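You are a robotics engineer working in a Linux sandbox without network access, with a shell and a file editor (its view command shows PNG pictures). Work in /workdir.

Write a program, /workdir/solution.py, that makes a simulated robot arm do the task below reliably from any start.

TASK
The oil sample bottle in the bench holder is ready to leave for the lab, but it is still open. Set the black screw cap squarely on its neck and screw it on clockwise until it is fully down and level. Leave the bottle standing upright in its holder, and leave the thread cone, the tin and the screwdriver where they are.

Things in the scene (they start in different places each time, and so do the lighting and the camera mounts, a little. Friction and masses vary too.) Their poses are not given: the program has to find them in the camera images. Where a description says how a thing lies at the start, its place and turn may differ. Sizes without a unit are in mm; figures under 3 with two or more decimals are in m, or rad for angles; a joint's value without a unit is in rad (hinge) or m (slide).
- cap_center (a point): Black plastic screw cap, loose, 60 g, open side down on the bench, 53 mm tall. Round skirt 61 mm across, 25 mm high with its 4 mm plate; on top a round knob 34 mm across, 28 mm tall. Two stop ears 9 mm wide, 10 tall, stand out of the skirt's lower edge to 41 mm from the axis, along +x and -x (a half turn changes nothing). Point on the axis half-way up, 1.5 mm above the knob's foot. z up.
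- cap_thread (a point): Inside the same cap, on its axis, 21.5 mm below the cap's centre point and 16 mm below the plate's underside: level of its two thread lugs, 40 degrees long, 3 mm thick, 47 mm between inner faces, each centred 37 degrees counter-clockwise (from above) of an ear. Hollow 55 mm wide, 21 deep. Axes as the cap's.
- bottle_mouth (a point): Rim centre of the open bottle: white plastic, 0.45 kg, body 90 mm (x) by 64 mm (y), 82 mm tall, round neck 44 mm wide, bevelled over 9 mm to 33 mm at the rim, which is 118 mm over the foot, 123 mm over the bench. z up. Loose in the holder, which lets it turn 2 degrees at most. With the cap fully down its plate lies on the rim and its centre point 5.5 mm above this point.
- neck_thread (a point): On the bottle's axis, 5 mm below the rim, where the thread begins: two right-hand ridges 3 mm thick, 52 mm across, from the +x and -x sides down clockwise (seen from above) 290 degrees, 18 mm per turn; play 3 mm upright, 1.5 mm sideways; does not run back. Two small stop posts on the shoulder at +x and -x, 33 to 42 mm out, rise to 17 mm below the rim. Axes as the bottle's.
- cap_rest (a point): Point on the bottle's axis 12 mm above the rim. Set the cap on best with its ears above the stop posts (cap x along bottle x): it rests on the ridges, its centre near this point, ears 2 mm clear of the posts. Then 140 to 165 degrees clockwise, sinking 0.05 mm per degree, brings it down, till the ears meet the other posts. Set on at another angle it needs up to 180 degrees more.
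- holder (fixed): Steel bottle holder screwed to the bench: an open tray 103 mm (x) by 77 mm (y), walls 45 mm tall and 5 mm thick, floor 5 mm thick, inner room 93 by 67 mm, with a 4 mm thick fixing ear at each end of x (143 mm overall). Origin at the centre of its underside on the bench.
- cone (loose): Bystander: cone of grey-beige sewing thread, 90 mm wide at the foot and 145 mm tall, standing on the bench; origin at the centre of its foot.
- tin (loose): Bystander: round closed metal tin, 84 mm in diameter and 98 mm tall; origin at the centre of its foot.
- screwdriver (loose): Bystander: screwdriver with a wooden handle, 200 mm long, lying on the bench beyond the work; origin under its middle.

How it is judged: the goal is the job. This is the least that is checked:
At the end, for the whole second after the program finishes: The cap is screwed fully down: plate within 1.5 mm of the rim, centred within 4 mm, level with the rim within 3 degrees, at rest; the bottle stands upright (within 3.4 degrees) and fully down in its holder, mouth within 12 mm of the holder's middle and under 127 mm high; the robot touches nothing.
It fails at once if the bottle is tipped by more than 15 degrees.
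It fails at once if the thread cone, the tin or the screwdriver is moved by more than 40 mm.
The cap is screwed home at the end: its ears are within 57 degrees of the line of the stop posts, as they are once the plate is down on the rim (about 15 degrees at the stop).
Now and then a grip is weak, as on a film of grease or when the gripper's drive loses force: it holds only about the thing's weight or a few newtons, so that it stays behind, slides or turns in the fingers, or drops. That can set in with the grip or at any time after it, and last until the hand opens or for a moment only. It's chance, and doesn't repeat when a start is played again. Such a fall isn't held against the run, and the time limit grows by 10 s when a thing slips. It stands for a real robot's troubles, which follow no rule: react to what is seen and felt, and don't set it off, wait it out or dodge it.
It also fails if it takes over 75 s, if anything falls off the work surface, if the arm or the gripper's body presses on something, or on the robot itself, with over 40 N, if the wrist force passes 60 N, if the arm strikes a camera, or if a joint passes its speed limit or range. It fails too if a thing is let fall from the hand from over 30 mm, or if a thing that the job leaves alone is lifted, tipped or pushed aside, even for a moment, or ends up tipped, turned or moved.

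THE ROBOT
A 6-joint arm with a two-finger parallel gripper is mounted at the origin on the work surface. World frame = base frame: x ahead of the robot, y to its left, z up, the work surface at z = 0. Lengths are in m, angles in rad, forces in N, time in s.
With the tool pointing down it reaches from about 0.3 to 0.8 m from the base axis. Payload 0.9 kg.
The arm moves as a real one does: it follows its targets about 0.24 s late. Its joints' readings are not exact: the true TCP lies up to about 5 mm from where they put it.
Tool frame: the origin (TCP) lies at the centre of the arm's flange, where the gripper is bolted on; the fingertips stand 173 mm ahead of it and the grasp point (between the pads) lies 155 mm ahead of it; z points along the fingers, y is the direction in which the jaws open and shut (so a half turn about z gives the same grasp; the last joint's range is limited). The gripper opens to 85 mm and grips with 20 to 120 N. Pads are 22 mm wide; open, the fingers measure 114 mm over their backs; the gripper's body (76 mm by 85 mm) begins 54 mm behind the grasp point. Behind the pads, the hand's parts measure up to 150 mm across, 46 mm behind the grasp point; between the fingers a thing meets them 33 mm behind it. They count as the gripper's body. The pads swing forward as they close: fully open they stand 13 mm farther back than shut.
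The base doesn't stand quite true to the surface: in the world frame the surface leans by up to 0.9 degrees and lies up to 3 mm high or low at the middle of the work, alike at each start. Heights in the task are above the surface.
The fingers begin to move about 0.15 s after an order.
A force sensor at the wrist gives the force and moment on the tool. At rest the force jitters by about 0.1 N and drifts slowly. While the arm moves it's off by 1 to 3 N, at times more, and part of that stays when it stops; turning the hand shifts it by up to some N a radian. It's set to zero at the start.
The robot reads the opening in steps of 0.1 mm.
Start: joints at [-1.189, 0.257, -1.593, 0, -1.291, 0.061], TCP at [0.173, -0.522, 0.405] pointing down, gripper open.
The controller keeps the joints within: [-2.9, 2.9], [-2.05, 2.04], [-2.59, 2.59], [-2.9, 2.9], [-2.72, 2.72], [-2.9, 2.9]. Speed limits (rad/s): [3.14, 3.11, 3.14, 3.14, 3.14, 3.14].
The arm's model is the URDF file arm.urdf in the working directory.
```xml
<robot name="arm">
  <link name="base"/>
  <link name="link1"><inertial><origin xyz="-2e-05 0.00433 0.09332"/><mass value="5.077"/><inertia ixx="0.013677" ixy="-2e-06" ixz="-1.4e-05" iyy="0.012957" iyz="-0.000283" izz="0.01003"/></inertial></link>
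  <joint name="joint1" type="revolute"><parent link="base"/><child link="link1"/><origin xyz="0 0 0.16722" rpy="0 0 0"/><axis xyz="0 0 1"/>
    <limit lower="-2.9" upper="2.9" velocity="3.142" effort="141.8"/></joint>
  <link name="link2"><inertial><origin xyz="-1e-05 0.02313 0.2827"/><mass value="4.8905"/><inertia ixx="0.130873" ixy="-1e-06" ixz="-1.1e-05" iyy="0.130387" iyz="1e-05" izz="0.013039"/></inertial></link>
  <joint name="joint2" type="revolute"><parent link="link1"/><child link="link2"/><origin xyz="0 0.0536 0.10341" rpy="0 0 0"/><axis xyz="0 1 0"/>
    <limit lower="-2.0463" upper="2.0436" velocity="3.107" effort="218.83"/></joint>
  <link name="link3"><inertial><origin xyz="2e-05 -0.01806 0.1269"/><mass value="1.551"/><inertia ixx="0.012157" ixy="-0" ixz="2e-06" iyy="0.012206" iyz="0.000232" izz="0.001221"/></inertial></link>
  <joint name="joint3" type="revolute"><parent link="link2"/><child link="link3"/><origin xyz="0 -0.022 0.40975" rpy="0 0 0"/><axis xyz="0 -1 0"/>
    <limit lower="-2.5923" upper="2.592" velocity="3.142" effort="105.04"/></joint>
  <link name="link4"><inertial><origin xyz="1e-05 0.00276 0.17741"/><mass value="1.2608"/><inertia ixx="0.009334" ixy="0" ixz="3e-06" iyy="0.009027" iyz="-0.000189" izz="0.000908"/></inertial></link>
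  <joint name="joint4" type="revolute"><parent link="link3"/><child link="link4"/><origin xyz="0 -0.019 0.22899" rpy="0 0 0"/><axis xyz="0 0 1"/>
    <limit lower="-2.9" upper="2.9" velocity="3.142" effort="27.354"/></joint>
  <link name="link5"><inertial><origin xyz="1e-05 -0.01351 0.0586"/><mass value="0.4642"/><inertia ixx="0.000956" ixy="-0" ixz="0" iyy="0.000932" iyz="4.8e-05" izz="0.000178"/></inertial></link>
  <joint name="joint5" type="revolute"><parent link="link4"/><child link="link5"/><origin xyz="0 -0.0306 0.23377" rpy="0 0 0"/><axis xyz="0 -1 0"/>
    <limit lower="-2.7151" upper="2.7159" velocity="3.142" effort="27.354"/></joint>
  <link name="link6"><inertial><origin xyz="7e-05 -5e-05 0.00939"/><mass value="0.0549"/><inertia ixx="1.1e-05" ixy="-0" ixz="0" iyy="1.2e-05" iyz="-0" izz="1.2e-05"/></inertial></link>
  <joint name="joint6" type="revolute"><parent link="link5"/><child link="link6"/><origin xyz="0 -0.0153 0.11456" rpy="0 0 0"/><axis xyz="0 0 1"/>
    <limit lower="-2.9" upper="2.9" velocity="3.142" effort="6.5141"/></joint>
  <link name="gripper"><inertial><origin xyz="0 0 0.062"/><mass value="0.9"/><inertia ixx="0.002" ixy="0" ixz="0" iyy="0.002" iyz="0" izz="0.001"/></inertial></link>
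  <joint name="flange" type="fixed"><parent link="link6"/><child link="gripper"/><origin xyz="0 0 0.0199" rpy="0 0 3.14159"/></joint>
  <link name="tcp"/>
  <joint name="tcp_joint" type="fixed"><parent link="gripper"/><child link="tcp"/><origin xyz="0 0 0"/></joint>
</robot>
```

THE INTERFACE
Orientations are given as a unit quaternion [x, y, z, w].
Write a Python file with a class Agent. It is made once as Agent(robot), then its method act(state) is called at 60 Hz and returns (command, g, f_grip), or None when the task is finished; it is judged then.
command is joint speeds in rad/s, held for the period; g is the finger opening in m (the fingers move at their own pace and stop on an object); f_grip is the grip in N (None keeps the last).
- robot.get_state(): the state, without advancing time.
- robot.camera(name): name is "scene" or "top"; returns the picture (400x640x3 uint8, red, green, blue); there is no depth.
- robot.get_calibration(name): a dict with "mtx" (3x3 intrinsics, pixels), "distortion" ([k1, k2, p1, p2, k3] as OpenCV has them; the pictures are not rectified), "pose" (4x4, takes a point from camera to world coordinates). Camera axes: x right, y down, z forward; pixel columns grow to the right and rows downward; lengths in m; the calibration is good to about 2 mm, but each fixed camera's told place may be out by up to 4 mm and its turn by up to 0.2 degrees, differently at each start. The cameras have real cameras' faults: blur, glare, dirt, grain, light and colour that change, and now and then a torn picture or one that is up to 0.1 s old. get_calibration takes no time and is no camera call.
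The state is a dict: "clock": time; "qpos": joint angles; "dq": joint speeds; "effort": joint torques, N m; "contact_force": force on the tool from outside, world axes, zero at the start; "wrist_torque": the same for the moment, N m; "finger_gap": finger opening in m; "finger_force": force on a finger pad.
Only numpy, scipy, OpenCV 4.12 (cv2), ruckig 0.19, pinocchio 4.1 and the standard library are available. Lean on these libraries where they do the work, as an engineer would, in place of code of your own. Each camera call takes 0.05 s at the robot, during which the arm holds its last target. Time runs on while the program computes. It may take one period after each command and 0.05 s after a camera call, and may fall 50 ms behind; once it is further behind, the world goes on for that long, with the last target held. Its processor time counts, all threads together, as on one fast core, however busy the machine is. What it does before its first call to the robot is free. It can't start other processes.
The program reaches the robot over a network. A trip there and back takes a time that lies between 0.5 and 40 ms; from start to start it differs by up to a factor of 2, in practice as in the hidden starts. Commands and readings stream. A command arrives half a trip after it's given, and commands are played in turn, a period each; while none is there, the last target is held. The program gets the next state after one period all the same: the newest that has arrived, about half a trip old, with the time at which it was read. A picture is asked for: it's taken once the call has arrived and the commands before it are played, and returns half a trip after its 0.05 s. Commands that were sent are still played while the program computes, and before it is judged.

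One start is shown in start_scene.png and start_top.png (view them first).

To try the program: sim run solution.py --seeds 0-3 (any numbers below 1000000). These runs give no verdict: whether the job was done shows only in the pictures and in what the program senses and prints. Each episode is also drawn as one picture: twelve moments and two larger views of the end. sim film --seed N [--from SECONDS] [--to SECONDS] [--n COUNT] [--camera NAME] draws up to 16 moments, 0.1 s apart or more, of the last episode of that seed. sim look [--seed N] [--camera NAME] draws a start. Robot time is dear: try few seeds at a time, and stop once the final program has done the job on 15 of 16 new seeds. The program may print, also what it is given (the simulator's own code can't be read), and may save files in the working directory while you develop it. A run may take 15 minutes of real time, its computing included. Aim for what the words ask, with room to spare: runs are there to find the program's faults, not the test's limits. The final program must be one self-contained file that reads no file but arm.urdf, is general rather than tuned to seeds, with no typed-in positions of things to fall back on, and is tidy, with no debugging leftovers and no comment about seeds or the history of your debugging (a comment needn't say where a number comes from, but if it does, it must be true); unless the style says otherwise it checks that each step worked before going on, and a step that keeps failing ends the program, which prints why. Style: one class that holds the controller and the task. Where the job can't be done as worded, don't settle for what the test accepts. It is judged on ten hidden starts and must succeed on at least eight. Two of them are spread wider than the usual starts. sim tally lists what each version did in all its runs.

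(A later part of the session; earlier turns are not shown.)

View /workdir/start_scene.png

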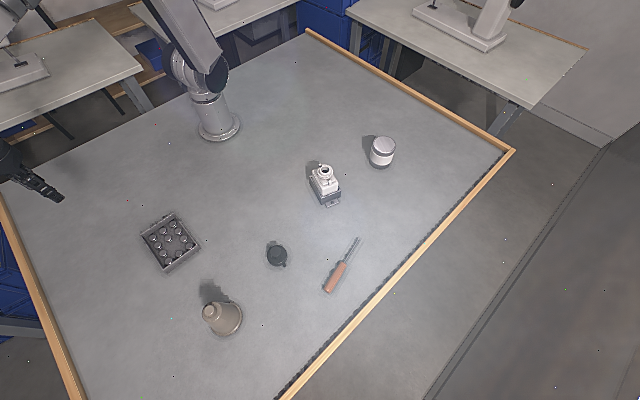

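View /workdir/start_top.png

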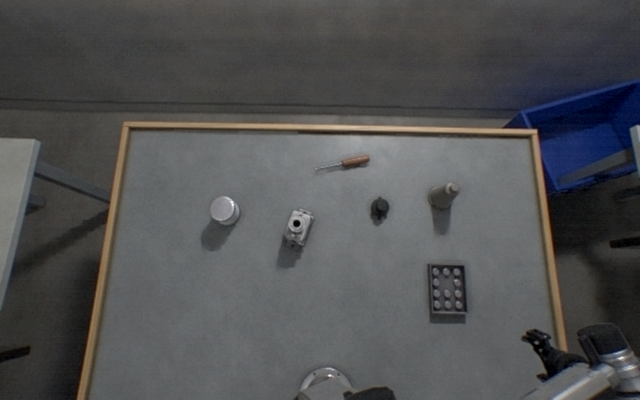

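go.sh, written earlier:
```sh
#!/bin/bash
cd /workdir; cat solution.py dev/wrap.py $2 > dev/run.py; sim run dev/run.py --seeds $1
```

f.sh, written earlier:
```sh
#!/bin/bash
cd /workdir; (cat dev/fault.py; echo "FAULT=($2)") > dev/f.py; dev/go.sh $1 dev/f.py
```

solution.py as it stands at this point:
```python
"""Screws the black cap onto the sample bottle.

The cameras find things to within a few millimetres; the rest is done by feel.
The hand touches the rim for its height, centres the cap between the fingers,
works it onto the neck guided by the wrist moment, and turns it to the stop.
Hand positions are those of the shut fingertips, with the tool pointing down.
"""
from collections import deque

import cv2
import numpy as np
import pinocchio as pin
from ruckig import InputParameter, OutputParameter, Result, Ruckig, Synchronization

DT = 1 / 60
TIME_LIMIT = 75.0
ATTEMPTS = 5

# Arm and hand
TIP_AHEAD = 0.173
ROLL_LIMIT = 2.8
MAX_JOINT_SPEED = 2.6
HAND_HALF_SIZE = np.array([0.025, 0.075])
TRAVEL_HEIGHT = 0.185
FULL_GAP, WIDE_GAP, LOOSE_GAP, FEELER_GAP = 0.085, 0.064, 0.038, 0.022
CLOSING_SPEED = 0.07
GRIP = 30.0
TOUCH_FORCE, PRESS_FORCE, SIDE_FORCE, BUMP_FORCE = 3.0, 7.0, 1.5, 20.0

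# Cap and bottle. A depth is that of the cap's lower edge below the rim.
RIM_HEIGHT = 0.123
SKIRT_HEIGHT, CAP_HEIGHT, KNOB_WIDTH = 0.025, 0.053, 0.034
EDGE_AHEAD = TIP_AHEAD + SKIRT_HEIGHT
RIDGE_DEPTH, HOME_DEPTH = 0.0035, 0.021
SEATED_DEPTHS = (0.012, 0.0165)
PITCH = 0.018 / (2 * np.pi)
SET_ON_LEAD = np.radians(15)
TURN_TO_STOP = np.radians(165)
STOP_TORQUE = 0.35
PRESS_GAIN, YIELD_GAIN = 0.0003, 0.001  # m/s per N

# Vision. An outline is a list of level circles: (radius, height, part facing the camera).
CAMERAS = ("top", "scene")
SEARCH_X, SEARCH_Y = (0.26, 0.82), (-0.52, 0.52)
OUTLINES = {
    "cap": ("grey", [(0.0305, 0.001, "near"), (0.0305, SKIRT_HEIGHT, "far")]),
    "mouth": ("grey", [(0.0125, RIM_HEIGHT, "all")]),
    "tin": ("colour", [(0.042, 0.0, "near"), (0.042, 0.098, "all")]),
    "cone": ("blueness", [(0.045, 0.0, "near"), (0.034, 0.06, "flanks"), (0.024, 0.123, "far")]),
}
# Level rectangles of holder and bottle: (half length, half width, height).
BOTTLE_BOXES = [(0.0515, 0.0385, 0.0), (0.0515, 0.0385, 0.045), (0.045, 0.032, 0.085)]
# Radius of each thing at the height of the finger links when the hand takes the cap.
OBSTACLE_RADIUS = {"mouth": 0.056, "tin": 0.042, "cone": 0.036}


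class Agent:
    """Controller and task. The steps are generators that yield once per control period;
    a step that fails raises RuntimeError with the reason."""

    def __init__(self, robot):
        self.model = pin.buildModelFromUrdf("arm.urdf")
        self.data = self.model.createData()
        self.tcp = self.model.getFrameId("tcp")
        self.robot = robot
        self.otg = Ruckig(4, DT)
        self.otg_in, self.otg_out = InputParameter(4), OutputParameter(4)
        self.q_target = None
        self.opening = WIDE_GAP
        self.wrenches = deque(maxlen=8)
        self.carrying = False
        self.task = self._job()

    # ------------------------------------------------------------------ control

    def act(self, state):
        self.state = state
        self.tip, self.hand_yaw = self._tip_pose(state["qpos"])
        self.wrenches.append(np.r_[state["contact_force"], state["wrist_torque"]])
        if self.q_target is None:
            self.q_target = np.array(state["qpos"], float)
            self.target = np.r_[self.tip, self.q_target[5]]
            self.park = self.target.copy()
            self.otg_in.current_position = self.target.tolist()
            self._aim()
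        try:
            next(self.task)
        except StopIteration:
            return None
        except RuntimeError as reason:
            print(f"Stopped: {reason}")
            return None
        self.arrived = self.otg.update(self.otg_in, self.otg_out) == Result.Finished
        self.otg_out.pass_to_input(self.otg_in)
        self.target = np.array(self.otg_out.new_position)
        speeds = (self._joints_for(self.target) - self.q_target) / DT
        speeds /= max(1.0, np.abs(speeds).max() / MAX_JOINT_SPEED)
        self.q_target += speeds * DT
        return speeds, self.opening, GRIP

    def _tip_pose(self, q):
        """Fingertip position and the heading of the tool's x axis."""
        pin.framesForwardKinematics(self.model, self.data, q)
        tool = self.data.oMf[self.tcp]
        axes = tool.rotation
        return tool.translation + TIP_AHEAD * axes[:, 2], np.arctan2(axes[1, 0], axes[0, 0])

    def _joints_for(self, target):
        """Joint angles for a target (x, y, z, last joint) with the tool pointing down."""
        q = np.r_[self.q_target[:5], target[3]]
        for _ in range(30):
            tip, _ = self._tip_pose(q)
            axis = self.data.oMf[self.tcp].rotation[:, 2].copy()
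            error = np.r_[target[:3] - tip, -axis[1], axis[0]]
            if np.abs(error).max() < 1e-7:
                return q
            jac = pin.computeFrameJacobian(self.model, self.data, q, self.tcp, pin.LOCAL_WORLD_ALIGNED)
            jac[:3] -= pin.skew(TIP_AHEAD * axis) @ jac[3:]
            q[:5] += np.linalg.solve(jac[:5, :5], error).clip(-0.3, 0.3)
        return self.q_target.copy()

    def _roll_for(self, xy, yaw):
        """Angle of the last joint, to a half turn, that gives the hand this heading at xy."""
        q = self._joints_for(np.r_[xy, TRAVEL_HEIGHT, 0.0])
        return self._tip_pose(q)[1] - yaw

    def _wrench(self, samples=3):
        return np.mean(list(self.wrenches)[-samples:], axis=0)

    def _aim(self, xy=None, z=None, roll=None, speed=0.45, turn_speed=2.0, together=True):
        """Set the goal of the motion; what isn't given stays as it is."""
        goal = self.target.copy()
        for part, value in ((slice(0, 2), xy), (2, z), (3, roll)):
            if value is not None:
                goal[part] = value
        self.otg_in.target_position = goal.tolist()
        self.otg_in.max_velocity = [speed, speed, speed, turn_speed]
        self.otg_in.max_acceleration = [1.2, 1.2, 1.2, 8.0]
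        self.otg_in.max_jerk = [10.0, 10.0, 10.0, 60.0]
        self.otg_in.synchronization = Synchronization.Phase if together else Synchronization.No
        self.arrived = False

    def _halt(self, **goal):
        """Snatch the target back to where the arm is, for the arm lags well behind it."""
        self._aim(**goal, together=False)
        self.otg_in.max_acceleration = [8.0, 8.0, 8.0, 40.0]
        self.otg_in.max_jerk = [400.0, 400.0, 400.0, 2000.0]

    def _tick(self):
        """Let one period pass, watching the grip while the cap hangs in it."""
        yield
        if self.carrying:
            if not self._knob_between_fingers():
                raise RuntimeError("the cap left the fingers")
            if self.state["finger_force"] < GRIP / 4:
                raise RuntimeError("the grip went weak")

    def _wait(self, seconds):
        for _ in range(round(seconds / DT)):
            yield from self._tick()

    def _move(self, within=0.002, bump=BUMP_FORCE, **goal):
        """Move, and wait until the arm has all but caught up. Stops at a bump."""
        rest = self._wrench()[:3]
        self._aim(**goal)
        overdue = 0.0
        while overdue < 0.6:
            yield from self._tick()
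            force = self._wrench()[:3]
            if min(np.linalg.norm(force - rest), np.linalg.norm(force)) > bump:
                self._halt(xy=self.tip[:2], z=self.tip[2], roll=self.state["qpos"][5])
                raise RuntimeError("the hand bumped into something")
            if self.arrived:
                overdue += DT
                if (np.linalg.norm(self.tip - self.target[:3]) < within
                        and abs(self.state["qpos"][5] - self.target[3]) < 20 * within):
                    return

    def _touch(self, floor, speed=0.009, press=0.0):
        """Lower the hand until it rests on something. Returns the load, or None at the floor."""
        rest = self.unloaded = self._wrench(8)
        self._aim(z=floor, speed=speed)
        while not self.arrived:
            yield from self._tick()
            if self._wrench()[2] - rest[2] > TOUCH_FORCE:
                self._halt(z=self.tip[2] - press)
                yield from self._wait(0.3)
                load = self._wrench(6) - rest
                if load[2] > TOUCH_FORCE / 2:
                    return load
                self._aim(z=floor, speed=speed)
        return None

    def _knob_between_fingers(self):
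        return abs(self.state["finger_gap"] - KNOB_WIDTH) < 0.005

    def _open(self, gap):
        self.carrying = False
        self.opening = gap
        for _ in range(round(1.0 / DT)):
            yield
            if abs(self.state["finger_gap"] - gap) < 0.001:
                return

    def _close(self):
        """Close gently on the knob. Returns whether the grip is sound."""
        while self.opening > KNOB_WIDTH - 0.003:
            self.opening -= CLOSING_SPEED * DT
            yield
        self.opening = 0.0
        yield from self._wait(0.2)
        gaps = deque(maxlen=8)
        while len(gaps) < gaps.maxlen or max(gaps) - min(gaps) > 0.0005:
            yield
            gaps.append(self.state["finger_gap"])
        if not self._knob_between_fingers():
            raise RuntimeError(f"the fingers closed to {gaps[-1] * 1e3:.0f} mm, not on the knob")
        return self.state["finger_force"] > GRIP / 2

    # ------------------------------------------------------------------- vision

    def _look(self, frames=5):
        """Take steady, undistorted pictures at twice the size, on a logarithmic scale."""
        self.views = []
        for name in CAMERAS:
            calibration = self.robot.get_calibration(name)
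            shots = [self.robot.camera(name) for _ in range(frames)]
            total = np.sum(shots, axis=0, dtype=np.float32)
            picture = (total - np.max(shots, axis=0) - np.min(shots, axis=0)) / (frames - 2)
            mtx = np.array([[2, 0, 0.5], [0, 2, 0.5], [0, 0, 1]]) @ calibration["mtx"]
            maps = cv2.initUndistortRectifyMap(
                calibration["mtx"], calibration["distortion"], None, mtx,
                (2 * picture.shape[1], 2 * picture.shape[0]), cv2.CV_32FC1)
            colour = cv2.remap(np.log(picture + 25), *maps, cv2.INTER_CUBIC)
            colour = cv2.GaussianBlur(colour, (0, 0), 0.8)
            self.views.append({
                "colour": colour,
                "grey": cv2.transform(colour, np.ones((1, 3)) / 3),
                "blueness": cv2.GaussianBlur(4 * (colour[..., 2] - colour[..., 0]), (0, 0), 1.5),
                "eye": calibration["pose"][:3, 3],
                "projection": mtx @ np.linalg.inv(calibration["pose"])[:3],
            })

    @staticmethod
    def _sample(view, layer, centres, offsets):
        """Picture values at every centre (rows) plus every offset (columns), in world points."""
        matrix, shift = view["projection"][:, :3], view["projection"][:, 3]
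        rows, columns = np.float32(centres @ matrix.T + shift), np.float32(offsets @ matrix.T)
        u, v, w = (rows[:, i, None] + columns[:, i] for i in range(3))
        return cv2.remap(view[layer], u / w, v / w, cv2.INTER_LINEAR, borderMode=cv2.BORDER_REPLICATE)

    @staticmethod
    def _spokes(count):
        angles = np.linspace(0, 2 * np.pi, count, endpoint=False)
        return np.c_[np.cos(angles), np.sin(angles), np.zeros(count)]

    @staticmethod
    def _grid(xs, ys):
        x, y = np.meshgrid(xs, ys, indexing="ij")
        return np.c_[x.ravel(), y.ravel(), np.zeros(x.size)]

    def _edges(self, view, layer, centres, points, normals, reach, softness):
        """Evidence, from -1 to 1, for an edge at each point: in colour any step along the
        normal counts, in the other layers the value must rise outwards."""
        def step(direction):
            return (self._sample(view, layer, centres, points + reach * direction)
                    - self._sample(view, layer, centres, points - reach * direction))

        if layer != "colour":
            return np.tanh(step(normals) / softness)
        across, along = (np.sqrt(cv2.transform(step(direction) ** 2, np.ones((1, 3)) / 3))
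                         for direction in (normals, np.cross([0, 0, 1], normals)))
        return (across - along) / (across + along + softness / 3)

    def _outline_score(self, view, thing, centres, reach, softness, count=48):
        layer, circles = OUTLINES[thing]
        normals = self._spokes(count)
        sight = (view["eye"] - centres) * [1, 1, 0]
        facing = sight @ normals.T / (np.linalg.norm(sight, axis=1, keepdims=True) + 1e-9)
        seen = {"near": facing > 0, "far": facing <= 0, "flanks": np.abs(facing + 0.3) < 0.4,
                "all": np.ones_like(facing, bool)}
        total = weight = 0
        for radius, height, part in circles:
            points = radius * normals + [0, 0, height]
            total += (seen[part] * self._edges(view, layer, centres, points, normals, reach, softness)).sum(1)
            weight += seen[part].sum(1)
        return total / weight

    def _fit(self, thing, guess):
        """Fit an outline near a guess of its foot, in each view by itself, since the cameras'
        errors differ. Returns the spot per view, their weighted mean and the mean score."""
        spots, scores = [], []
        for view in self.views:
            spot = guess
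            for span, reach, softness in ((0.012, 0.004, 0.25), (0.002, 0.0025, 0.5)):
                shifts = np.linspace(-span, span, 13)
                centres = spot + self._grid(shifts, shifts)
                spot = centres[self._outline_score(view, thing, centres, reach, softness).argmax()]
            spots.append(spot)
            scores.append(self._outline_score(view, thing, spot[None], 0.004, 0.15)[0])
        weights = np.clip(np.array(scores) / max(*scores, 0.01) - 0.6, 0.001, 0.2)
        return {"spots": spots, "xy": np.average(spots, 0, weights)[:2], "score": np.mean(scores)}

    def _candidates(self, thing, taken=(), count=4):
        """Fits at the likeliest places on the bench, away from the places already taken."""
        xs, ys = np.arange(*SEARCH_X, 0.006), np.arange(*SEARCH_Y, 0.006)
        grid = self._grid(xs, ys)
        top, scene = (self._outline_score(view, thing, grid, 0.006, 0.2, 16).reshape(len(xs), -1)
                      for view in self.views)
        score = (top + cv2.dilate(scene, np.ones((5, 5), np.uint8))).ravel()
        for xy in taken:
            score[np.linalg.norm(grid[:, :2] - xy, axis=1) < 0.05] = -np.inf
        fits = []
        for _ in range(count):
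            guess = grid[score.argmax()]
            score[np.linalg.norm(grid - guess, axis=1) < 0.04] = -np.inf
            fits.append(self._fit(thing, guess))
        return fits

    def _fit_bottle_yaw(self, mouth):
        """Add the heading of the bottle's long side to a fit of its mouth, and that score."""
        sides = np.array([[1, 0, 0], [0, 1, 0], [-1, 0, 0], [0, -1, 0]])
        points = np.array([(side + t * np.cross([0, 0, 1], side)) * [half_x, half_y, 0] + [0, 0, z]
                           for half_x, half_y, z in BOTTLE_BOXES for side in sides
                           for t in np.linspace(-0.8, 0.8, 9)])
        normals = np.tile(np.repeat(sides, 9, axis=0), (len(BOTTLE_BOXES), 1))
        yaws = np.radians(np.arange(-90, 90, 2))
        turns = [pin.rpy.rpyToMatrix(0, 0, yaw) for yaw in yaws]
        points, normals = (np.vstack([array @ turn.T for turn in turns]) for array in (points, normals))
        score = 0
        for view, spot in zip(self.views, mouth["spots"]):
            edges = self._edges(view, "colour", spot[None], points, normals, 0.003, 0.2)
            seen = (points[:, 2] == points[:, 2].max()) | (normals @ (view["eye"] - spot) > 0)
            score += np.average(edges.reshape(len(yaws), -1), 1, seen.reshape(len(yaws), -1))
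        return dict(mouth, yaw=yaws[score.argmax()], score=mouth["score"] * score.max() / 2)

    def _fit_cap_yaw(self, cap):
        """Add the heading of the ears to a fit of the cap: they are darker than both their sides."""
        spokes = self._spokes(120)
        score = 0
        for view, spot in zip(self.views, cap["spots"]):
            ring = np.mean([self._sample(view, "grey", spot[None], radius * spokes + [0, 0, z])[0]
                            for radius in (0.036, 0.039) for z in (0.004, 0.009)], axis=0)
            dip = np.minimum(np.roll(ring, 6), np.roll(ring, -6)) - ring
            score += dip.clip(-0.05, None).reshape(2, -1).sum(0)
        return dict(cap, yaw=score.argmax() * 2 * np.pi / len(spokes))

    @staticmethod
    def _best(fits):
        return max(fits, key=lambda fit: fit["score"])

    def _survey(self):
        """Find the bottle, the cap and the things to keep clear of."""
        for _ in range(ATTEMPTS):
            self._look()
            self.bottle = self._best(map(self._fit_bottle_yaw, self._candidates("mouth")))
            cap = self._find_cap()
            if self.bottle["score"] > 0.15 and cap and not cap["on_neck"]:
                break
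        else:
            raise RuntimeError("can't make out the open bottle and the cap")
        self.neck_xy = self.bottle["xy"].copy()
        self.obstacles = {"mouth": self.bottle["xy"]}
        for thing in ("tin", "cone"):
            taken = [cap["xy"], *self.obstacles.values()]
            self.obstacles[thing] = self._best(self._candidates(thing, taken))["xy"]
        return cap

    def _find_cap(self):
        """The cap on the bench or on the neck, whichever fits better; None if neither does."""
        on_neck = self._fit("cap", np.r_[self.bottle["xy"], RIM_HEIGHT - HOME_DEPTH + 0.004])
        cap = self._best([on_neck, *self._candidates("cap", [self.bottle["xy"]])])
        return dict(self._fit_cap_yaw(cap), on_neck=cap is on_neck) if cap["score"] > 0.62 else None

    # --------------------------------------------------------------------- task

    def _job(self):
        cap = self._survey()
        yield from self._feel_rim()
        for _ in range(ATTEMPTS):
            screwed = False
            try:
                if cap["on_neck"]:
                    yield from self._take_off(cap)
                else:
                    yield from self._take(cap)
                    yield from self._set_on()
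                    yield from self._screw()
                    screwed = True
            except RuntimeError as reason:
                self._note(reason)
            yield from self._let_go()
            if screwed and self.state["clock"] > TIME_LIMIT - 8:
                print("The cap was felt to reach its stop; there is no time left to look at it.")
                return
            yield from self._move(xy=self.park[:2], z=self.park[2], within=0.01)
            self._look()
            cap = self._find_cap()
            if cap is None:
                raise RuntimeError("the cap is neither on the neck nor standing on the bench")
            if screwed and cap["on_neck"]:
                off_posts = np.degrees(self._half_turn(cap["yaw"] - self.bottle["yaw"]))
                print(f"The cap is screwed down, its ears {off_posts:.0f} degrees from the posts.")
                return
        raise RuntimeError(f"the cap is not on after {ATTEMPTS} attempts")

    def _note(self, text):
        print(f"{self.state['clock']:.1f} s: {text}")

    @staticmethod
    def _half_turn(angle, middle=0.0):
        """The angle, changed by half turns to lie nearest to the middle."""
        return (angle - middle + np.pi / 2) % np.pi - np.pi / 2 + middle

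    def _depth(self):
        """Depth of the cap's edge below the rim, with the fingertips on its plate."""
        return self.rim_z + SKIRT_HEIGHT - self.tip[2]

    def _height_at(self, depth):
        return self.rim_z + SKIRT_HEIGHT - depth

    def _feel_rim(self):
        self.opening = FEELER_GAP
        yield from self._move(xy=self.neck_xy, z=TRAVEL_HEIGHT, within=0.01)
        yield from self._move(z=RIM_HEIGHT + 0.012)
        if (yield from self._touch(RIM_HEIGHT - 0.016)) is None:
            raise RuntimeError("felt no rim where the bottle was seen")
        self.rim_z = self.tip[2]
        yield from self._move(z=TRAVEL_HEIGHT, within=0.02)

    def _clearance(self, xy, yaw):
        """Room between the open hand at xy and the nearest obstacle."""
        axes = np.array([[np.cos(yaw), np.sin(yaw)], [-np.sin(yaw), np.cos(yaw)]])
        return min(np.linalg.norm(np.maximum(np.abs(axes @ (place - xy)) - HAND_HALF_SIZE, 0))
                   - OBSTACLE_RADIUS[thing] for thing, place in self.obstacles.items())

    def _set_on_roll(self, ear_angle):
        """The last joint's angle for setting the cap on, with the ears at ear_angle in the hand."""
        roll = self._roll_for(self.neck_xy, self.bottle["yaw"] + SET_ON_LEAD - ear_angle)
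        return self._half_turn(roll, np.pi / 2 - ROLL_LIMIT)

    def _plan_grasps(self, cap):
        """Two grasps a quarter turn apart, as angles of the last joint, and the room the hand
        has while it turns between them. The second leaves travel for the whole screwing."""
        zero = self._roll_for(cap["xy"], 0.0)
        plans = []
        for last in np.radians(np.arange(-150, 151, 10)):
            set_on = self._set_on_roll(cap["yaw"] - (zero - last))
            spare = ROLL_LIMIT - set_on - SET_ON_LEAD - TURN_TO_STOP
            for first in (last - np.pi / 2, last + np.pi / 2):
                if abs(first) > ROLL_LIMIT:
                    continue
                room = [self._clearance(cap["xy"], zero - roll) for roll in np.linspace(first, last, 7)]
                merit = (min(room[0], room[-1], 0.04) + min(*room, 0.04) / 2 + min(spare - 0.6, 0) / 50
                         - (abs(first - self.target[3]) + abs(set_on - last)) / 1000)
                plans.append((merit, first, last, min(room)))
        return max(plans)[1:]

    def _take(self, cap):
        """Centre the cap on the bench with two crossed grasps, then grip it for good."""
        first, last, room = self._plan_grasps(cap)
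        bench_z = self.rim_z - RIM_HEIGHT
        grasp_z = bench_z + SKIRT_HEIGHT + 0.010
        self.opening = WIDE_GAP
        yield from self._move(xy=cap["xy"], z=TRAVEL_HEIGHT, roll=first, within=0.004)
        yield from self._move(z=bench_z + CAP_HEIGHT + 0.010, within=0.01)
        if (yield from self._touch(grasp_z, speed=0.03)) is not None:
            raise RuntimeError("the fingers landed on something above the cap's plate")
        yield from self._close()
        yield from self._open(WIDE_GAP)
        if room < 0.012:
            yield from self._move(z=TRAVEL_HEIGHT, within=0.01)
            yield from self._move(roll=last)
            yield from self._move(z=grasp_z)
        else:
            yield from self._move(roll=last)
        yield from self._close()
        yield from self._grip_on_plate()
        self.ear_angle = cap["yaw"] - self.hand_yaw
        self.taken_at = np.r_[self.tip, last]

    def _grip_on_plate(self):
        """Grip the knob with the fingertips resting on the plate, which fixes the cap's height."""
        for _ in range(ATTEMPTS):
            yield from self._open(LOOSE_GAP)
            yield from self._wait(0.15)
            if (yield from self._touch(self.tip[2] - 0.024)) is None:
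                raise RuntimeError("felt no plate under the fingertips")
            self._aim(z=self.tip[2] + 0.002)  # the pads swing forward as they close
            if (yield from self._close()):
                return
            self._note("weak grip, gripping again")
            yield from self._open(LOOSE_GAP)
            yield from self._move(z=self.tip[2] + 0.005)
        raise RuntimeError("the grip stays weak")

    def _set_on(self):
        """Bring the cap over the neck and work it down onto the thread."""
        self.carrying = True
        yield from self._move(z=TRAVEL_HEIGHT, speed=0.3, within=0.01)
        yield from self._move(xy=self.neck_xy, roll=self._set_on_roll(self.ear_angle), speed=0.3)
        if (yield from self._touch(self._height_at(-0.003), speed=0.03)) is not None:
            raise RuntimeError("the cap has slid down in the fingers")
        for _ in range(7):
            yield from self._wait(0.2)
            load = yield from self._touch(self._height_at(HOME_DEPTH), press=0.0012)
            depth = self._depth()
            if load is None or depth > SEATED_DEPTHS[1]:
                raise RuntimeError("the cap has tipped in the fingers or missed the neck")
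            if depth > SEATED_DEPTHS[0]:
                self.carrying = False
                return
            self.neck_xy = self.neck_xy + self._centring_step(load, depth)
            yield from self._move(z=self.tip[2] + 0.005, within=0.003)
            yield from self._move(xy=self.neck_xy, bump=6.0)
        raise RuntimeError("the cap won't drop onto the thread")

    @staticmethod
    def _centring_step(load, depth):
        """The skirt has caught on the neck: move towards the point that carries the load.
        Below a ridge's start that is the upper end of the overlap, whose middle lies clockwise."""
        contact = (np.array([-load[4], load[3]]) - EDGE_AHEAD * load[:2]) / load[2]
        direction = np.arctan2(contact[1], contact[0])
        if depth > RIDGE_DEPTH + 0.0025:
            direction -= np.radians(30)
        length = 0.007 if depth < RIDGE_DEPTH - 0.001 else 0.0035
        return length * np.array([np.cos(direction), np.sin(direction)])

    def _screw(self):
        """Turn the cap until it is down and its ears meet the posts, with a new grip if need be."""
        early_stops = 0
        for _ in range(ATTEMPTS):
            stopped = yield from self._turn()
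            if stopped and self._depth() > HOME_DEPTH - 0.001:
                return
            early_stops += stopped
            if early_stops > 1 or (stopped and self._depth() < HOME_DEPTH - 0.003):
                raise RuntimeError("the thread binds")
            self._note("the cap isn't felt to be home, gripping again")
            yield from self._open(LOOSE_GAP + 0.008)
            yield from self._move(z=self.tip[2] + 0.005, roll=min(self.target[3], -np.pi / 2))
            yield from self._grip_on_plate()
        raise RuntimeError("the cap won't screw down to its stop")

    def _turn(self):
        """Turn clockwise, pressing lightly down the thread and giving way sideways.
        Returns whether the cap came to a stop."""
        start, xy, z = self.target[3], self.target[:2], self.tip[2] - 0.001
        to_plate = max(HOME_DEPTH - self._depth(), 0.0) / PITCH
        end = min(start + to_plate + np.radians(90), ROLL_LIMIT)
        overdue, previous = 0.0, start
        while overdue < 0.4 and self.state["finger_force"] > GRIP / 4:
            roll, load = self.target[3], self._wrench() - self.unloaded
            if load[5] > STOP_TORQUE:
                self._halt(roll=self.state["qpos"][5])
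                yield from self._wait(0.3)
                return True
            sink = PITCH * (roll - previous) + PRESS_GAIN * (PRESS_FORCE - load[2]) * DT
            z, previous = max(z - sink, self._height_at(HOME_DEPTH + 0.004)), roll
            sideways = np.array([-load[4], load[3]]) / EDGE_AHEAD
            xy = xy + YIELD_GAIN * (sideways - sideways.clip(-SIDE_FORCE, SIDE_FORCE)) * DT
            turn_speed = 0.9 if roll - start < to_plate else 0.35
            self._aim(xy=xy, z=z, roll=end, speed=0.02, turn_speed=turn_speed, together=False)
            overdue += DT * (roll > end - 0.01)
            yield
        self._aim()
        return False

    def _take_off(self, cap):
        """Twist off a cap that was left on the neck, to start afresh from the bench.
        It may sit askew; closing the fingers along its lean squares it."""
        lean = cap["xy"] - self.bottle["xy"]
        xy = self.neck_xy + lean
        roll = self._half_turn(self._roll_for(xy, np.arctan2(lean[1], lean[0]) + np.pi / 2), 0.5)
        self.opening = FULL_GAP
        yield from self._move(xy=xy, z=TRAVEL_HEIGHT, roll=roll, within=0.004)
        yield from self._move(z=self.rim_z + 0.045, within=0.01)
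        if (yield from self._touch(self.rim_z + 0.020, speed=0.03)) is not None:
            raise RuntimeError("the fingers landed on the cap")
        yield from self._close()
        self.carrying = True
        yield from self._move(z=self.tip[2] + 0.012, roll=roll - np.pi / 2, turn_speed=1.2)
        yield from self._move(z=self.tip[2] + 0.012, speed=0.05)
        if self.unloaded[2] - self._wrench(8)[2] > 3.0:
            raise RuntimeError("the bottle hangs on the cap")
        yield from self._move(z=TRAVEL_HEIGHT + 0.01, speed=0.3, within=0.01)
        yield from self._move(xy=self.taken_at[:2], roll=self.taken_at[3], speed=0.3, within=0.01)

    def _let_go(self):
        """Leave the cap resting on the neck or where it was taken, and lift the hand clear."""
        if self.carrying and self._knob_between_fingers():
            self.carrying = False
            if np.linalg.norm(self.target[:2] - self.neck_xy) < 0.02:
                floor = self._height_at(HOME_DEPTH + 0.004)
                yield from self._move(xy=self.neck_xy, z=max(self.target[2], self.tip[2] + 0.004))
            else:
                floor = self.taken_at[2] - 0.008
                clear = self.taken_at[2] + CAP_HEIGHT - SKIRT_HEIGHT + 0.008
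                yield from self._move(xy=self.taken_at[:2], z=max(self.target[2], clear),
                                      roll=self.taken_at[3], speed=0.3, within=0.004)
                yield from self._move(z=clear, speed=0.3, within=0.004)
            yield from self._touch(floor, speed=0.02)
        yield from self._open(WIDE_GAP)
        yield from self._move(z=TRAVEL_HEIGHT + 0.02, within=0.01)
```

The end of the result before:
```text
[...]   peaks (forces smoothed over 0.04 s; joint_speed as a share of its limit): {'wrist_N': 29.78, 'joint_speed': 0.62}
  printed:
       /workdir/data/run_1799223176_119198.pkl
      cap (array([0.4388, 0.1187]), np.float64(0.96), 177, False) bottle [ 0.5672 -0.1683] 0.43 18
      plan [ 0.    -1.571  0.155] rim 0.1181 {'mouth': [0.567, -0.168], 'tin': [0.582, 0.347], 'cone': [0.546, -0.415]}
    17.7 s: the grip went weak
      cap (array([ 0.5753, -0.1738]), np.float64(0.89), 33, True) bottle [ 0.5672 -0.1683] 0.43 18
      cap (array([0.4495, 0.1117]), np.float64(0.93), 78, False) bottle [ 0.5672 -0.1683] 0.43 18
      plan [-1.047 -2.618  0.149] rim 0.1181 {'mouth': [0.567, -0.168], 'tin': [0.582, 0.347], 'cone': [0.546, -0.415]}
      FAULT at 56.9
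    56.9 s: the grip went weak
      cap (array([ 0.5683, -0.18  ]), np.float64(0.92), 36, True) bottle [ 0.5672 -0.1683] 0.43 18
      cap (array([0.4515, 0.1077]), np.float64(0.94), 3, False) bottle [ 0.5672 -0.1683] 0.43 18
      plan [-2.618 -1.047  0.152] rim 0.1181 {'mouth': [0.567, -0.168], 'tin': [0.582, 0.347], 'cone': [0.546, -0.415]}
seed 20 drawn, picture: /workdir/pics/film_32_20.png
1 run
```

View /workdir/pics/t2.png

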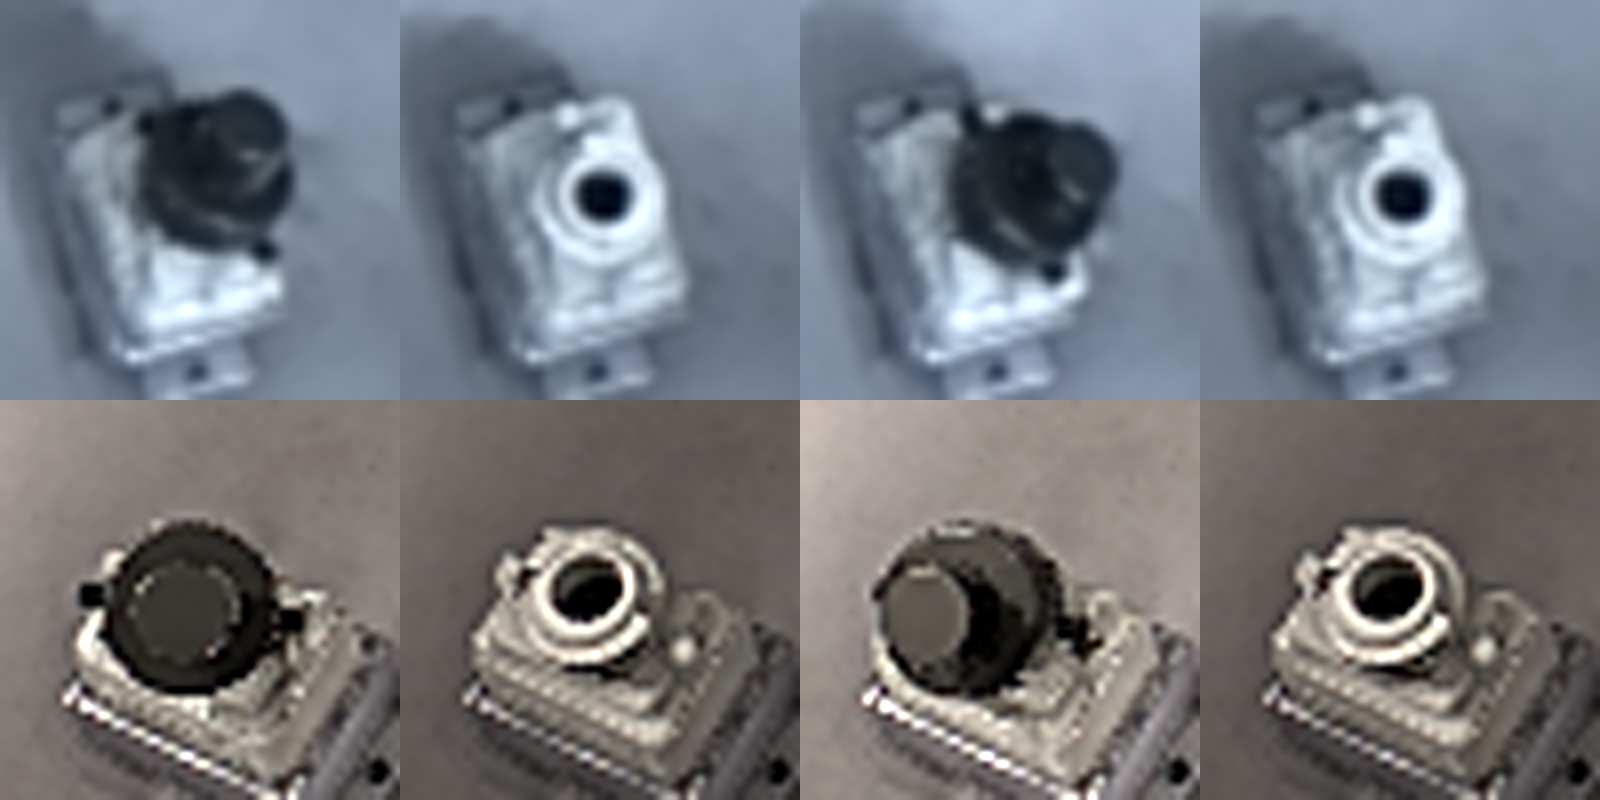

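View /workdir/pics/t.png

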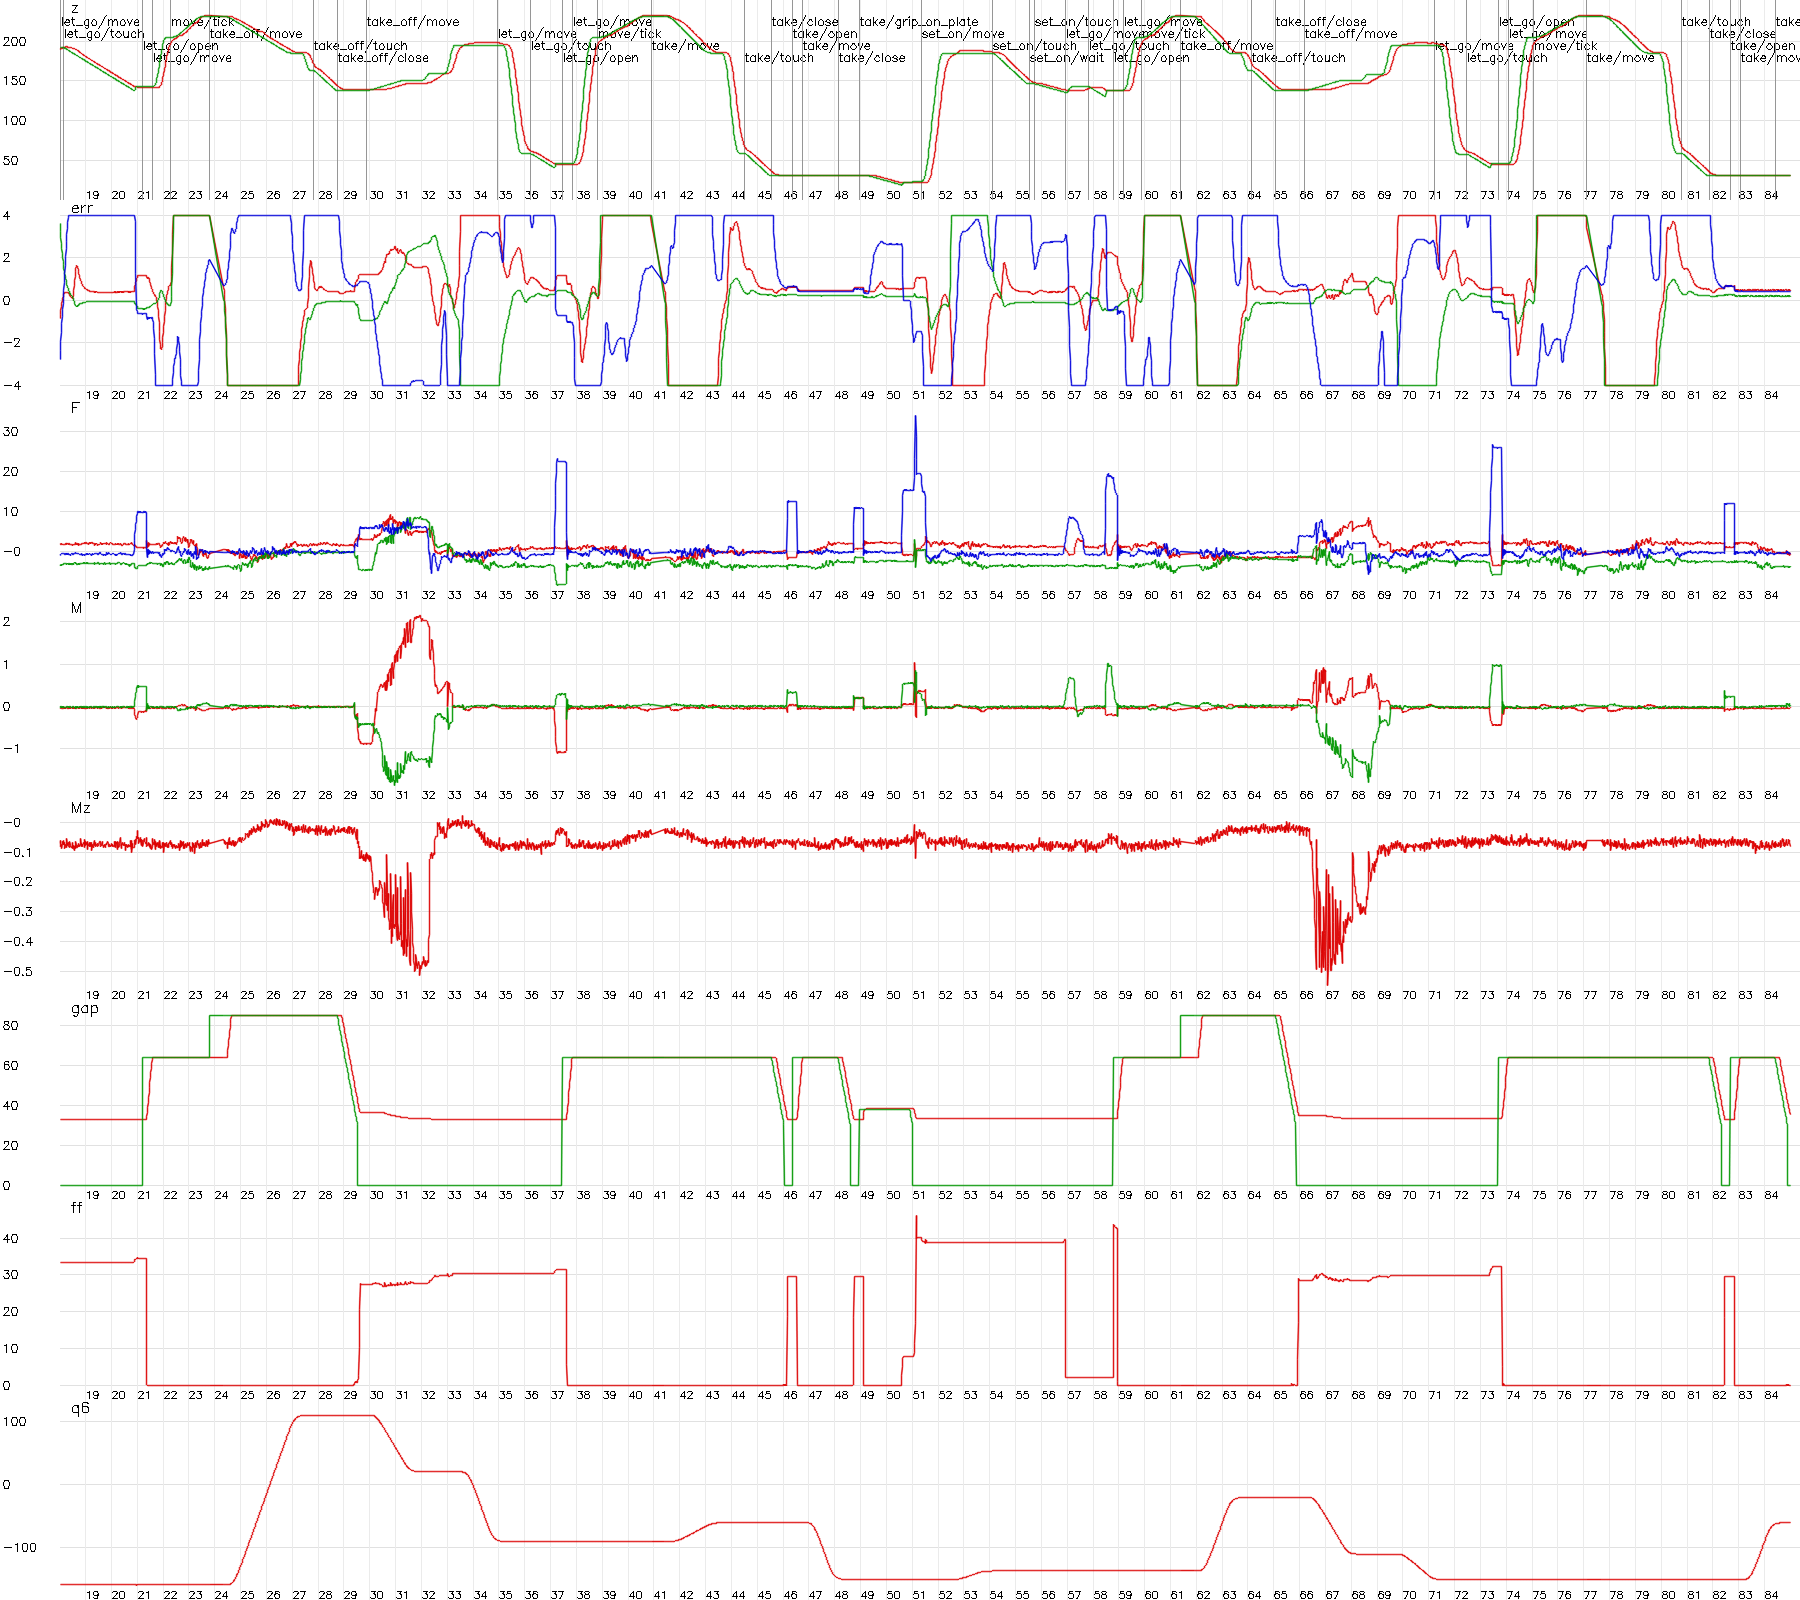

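```bash
cd /workdir; python3 - <<'E'
s=open('solution.py').read()
def R(a,b):
    global s
    assert s.count(a)==1,(s.count(a),a)
    s=s.replace(a,b)
def between(a,b,new):
    global s
    i=s.index(a); j=s.index(b,i) if b else len(s)
    s=s[:i]+new+s[j:]
between("        for _ in range(7):","    @staticmethod\n    def _centring",'''        xy, deepest = self.neck_xy, -np.inf
        for _ in range(6):
            yield from self._wait(0.2)
            load = yield from self._touch(self._height_at(HOME_DEPTH), press=0.0012)
            depth = self._depth()
            if load is None or depth > SEATED_DEPTHS[1]:
                raise RuntimeError("the cap has tipped in the fingers or missed the neck")
            if depth > deepest + 0.001:
                self.neck_xy, deepest = xy, depth
            if depth > SEATED_DEPTHS[0]:
                self.carrying = False
                return
            xy = xy + self._centring_step(load, depth)
            yield from self._move(z=self.tip[2] + 0.005, within=0.003)
            yield from self._move(xy=xy, bump=6.0)
        raise RuntimeError("the cap won't drop onto the thread")

''')
between("        early_stops = 0","            self._note(\"the cap isn't",'''        for _ in range(ATTEMPTS):
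            start = self.target[3]
            stopped = yield from self._turn()
            if stopped and self._depth() > HOME_DEPTH - 0.001:
                return
            if stopped and self._depth() < HOME_DEPTH - 0.003:
                back = self.target[3] - max(start - 0.3, -ROLL_LIMIT)
                yield from self._move(z=self.tip[2] + PITCH * back + 0.002, roll=self.target[3] - back,
                                      turn_speed=1.0, bump=2 * BUMP_FORCE)
                self.carrying = True
                raise RuntimeError("the thread binds")
''')
between("    def _take_off",None,'''    def _take_from_neck(self, cap):
        """Grip a cap that was left on the neck, to start afresh from the bench.
        It may sit askew; closing the fingers along its lean squares it."""
        lean = cap["xy"] - self.bottle["xy"]
        xy = self.neck_xy + lean / 2
        roll = self._roll_for(xy, np.arctan2(lean[1], lean[0]) + np.pi / 2)
        roll = self._half_turn(roll, np.clip(self.target[3], np.pi / 2 - ROLL_LIMIT, ROLL_LIMIT - np.pi / 2))
        self.opening = FULL_GAP
        yield from self._move(xy=xy, z=TRAVEL_HEIGHT, roll=roll, within=0.004)
        yield from self._move(z=self.rim_z + 0.045, within=0.01)
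        if (yield from self._touch(self.rim_z + 0.020, speed=0.03)) is not None:
            raise RuntimeError("the fingers landed on the cap")
        yield from self._close()
        self.carrying = True

    def _put_back(self):
        """Carry the cap back to where it was taken and lower it until it rests there."""
        if np.linalg.norm(self.tip[:2] - self.neck_xy) < 0.03 and self._depth() > -0.010:
            yield from self._move(z=self.tip[2] + 0.022, speed=0.06)
            if self.unloaded[2] - self._wrench(8)[2] > 3.0:
                self._note("the bottle hangs on the cap")
                yield from self._touch(self._height_at(HOME_DEPTH + 0.004), speed=0.02)
                return
            yield from self._move(z=TRAVEL_HEIGHT + 0.01, speed=0.3, within=0.01)
        # The hand only comes down fast as far as it clears a cap that has dropped out of it.
        clear = self.taken_at[2] + CAP_HEIGHT - SKIRT_HEIGHT + 0.008
        for z in (max(self.target[2], clear), clear):
            if not self._knob_between_fingers():
                return
            yield from self._move(xy=self.taken_at[:2], z=z, roll=self.taken_at[3], speed=0.3, within=0.004)
        yield from self._touch(self.taken_at[2] - 0.008, speed=0.02)

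    def _let_go(self):
        """Release the cap once something bears it, and lift the hand clear."""
        hanging, self.carrying = self.carrying and self._knob_between_fingers(), False
        if hanging:
            yield from self._put_back()
        yield from self._open(WIDE_GAP)
        yield from self._move(z=TRAVEL_HEIGHT + 0.02, within=0.01)
''')
R("self._take_off(cap)","self._take_from_neck(cap)")
open('solution.py','w').write(s)
E
cat > dev/slid.py <<'E'

_Logged=Agent
class Agent(_Logged):
    def _set_on(s):
        if not hasattr(s,'did'):
            s.did=1; s.rim_z-=0.004; print('  FAULT depth reads 4 mm short')
            try: yield from super()._set_on()
            finally: s.rim_z+=0.004
        else: yield from super()._set_on()
E
cat > dev/cock.py <<'E'

_Logged=Agent
class Agent(_Logged):
    def _centring_step(s,l,d):
        if not hasattr(s,'did'):
            s.did=1; s.carrying=False; raise RuntimeError('FAULT released while caught')
        return super()._centring_step(l,d)
E
dev/go.sh 20 dev/cock.py; dev/go.sh 24 dev/slid.py;  dev/f.sh 26 "at_lift,0.0345,2,0.3"
```

```text
seed 20: stopped at 75.00 s: out of time (75.0 s, 0.16 s of it while the program computed)
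  peaks (forces smoothed over 0.04 s; joint_speed as a share of its limit): {'wrist_N': 39.45, 'joint_speed': 0.62}
  printed:
       /workdir/data/run_1799223441_860083.pkl
      cap (array([0.4388, 0.1187]), np.float64(0.96), 177, False) bottle [ 0.5672 -0.1683] 0.43 18
      plan [ 0.    -1.571  0.155] rim 0.1181 {'mouth': [0.567, -0.168], 'tin': [0.582, 0.347], 'cone': [0.546, -0.415]}
    21.3 s: FAULT released while caught
      cap (array([ 0.5688, -0.1792]), np.float64(0.89), 36, True) bottle [ 0.5672 -0.1683] 0.43 18
      cap (array([ 0.5692, -0.1743]), np.float64(0.85), 21, True) bottle [ 0.5672 -0.1683] 0.43 18
      cap (array([0.4397, 0.1145]), np.float64(0.96), 120, False) bottle [ 0.5672 -0.1683] 0.43 18
      plan [-1.047 -2.618  0.152] rim 0.1181 {'mouth': [0.567, -0.168], 'tin': [0.582, 0.347], 'cone': [0.546, -0.415]}
      t 62.7 depth 4.6 Fz 7.7 step [-3.4 -0.9]
      t 65.4 depth 5.3 Fz 8.0 step [-3.4  0.7]
      t 68.0 depth 6.4 Fz 2.6 step [2.2 2.7]
      t 70.4 depth 5.8 Fz 7.3 step [-3.2  1.4]
seed 20 drawn, picture: /workdir/pics/film_33_20.png
1 run
seed 24: ran (72.26 s, 0.07 s of it while the program computed)
  peaks (forces smoothed over 0.04 s; joint_speed as a share of its limit): {'wrist_N': 25.1, 'joint_speed': 0.6}
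  printed:
       /workdir/data/run_1799223614_986111.pkl
      cap (array([0.5507, 0.0993]), np.float64(0.91), 60, False) bottle [ 0.514  -0.0887] 0.48 -8
      plan [ 0.    -1.571  0.057] rim 0.1187 {'mouth': [0.514, -0.089], 'tin': [0.612, 0.383], 'cone': [0.537, -0.386]}
      FAULT depth reads 4 mm short
      t 21.4 depth 5.2 Fz 4.8 step [-0.3 -3.5]
      t 23.5 depth 0.7 Fz 13.4 step [-6.6  2.3]
      t 26.1 depth 1.3 Fz 8.2 step [ 6.9 -1.3]
      t 28.6 depth 0.7 Fz 8.1 step [-6.3  3.1]
      t 31.2 depth 1.3 Fz 7.7 step [ 7.  -0.6]
      t 33.8 depth 0.7 Fz 7.9 step [-7.   0.4]
    34.9 s: the cap won't drop onto the thread
      cap (array([0.5497, 0.1025]), np.float64(0.9), 60, False) bottle [ 0.514  -0.0887] 0.48 -8
      plan [-1.047 -2.618  0.059] rim 0.1187 {'mouth': [0.514, -0.089], 'tin': [0.612, 0.383], 'cone': [0.537, -0.386]}
      t 60.9 depth 9.3 Fz 7.4 step [-2.7 -2.3]
      t 64.1 turn: depth 14.0 -> 21.6, from -117 by 186 deg, stop True neck-seen [-2.7 -2.3] plate-rim 0.7
    The cap was felt to reach its stop; there is no time left to look at it.
seed 24 drawn, picture: /workdir/pics/film_34_24.png
1 run
seed 26: ran (65.58 s, 0.26 s of it while the program computed)
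  peaks (forces smoothed over 0.04 s; joint_speed as a share of its limit): {'wrist_N': 25.1, 'joint_speed': 0.6}
  printed:
       /workdir/data/run_1799223776_75040.pkl
      cap (array([ 0.527, -0.156]), np.float64(0.88), 84, False) bottle [0.4423 0.1505] 0.36 34
      plan [-0.698 -2.269  0.171] rim 0.1206 {'mouth': [0.442, 0.151], 'tin': [0.644, 0.378], 'cone': [0.575, -0.438]}
      FAULT at 16.7
    16.7 s: the grip went weak
      cap (array([ 0.542, -0.149]), np.float64(0.9), 90, False) bottle [0.4423 0.1505] 0.36 34
      plan [-2.269 -0.698  0.176] rim 0.1206 {'mouth': [0.442, 0.151], 'tin': [0.644, 0.378], 'cone': [0.575, -0.438]}
    31.3 s: the grip went weak
      cap (array([ 0.546 , -0.1512]), np.float64(0.89), 87, False) bottle [0.4423 0.1505] 0.36 34
      plan [-0.698 -2.269  0.174] rim 0.1206 {'mouth': [0.442, 0.151], 'tin': [0.644, 0.378], 'cone': [0.575, -0.438]}
      t 51.1 depth 4.7 Fz 7.6 step [-3.2 -1.5]
      t 54.6 turn: depth 14.0 -> 21.6, from -57 by 188 deg, stop True neck-seen [-3.2 -1.5] plate-rim -3.0
      cap (array([0.4433, 0.1509]), np.float64(0.82), 48, True) bottle [0.4423 0.1505] 0.36 34
    The cap is screwed down, its ears 14 degrees from the posts.
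seed 26 drawn, picture: /workdir/pics/film_35_26.png
1 run
```

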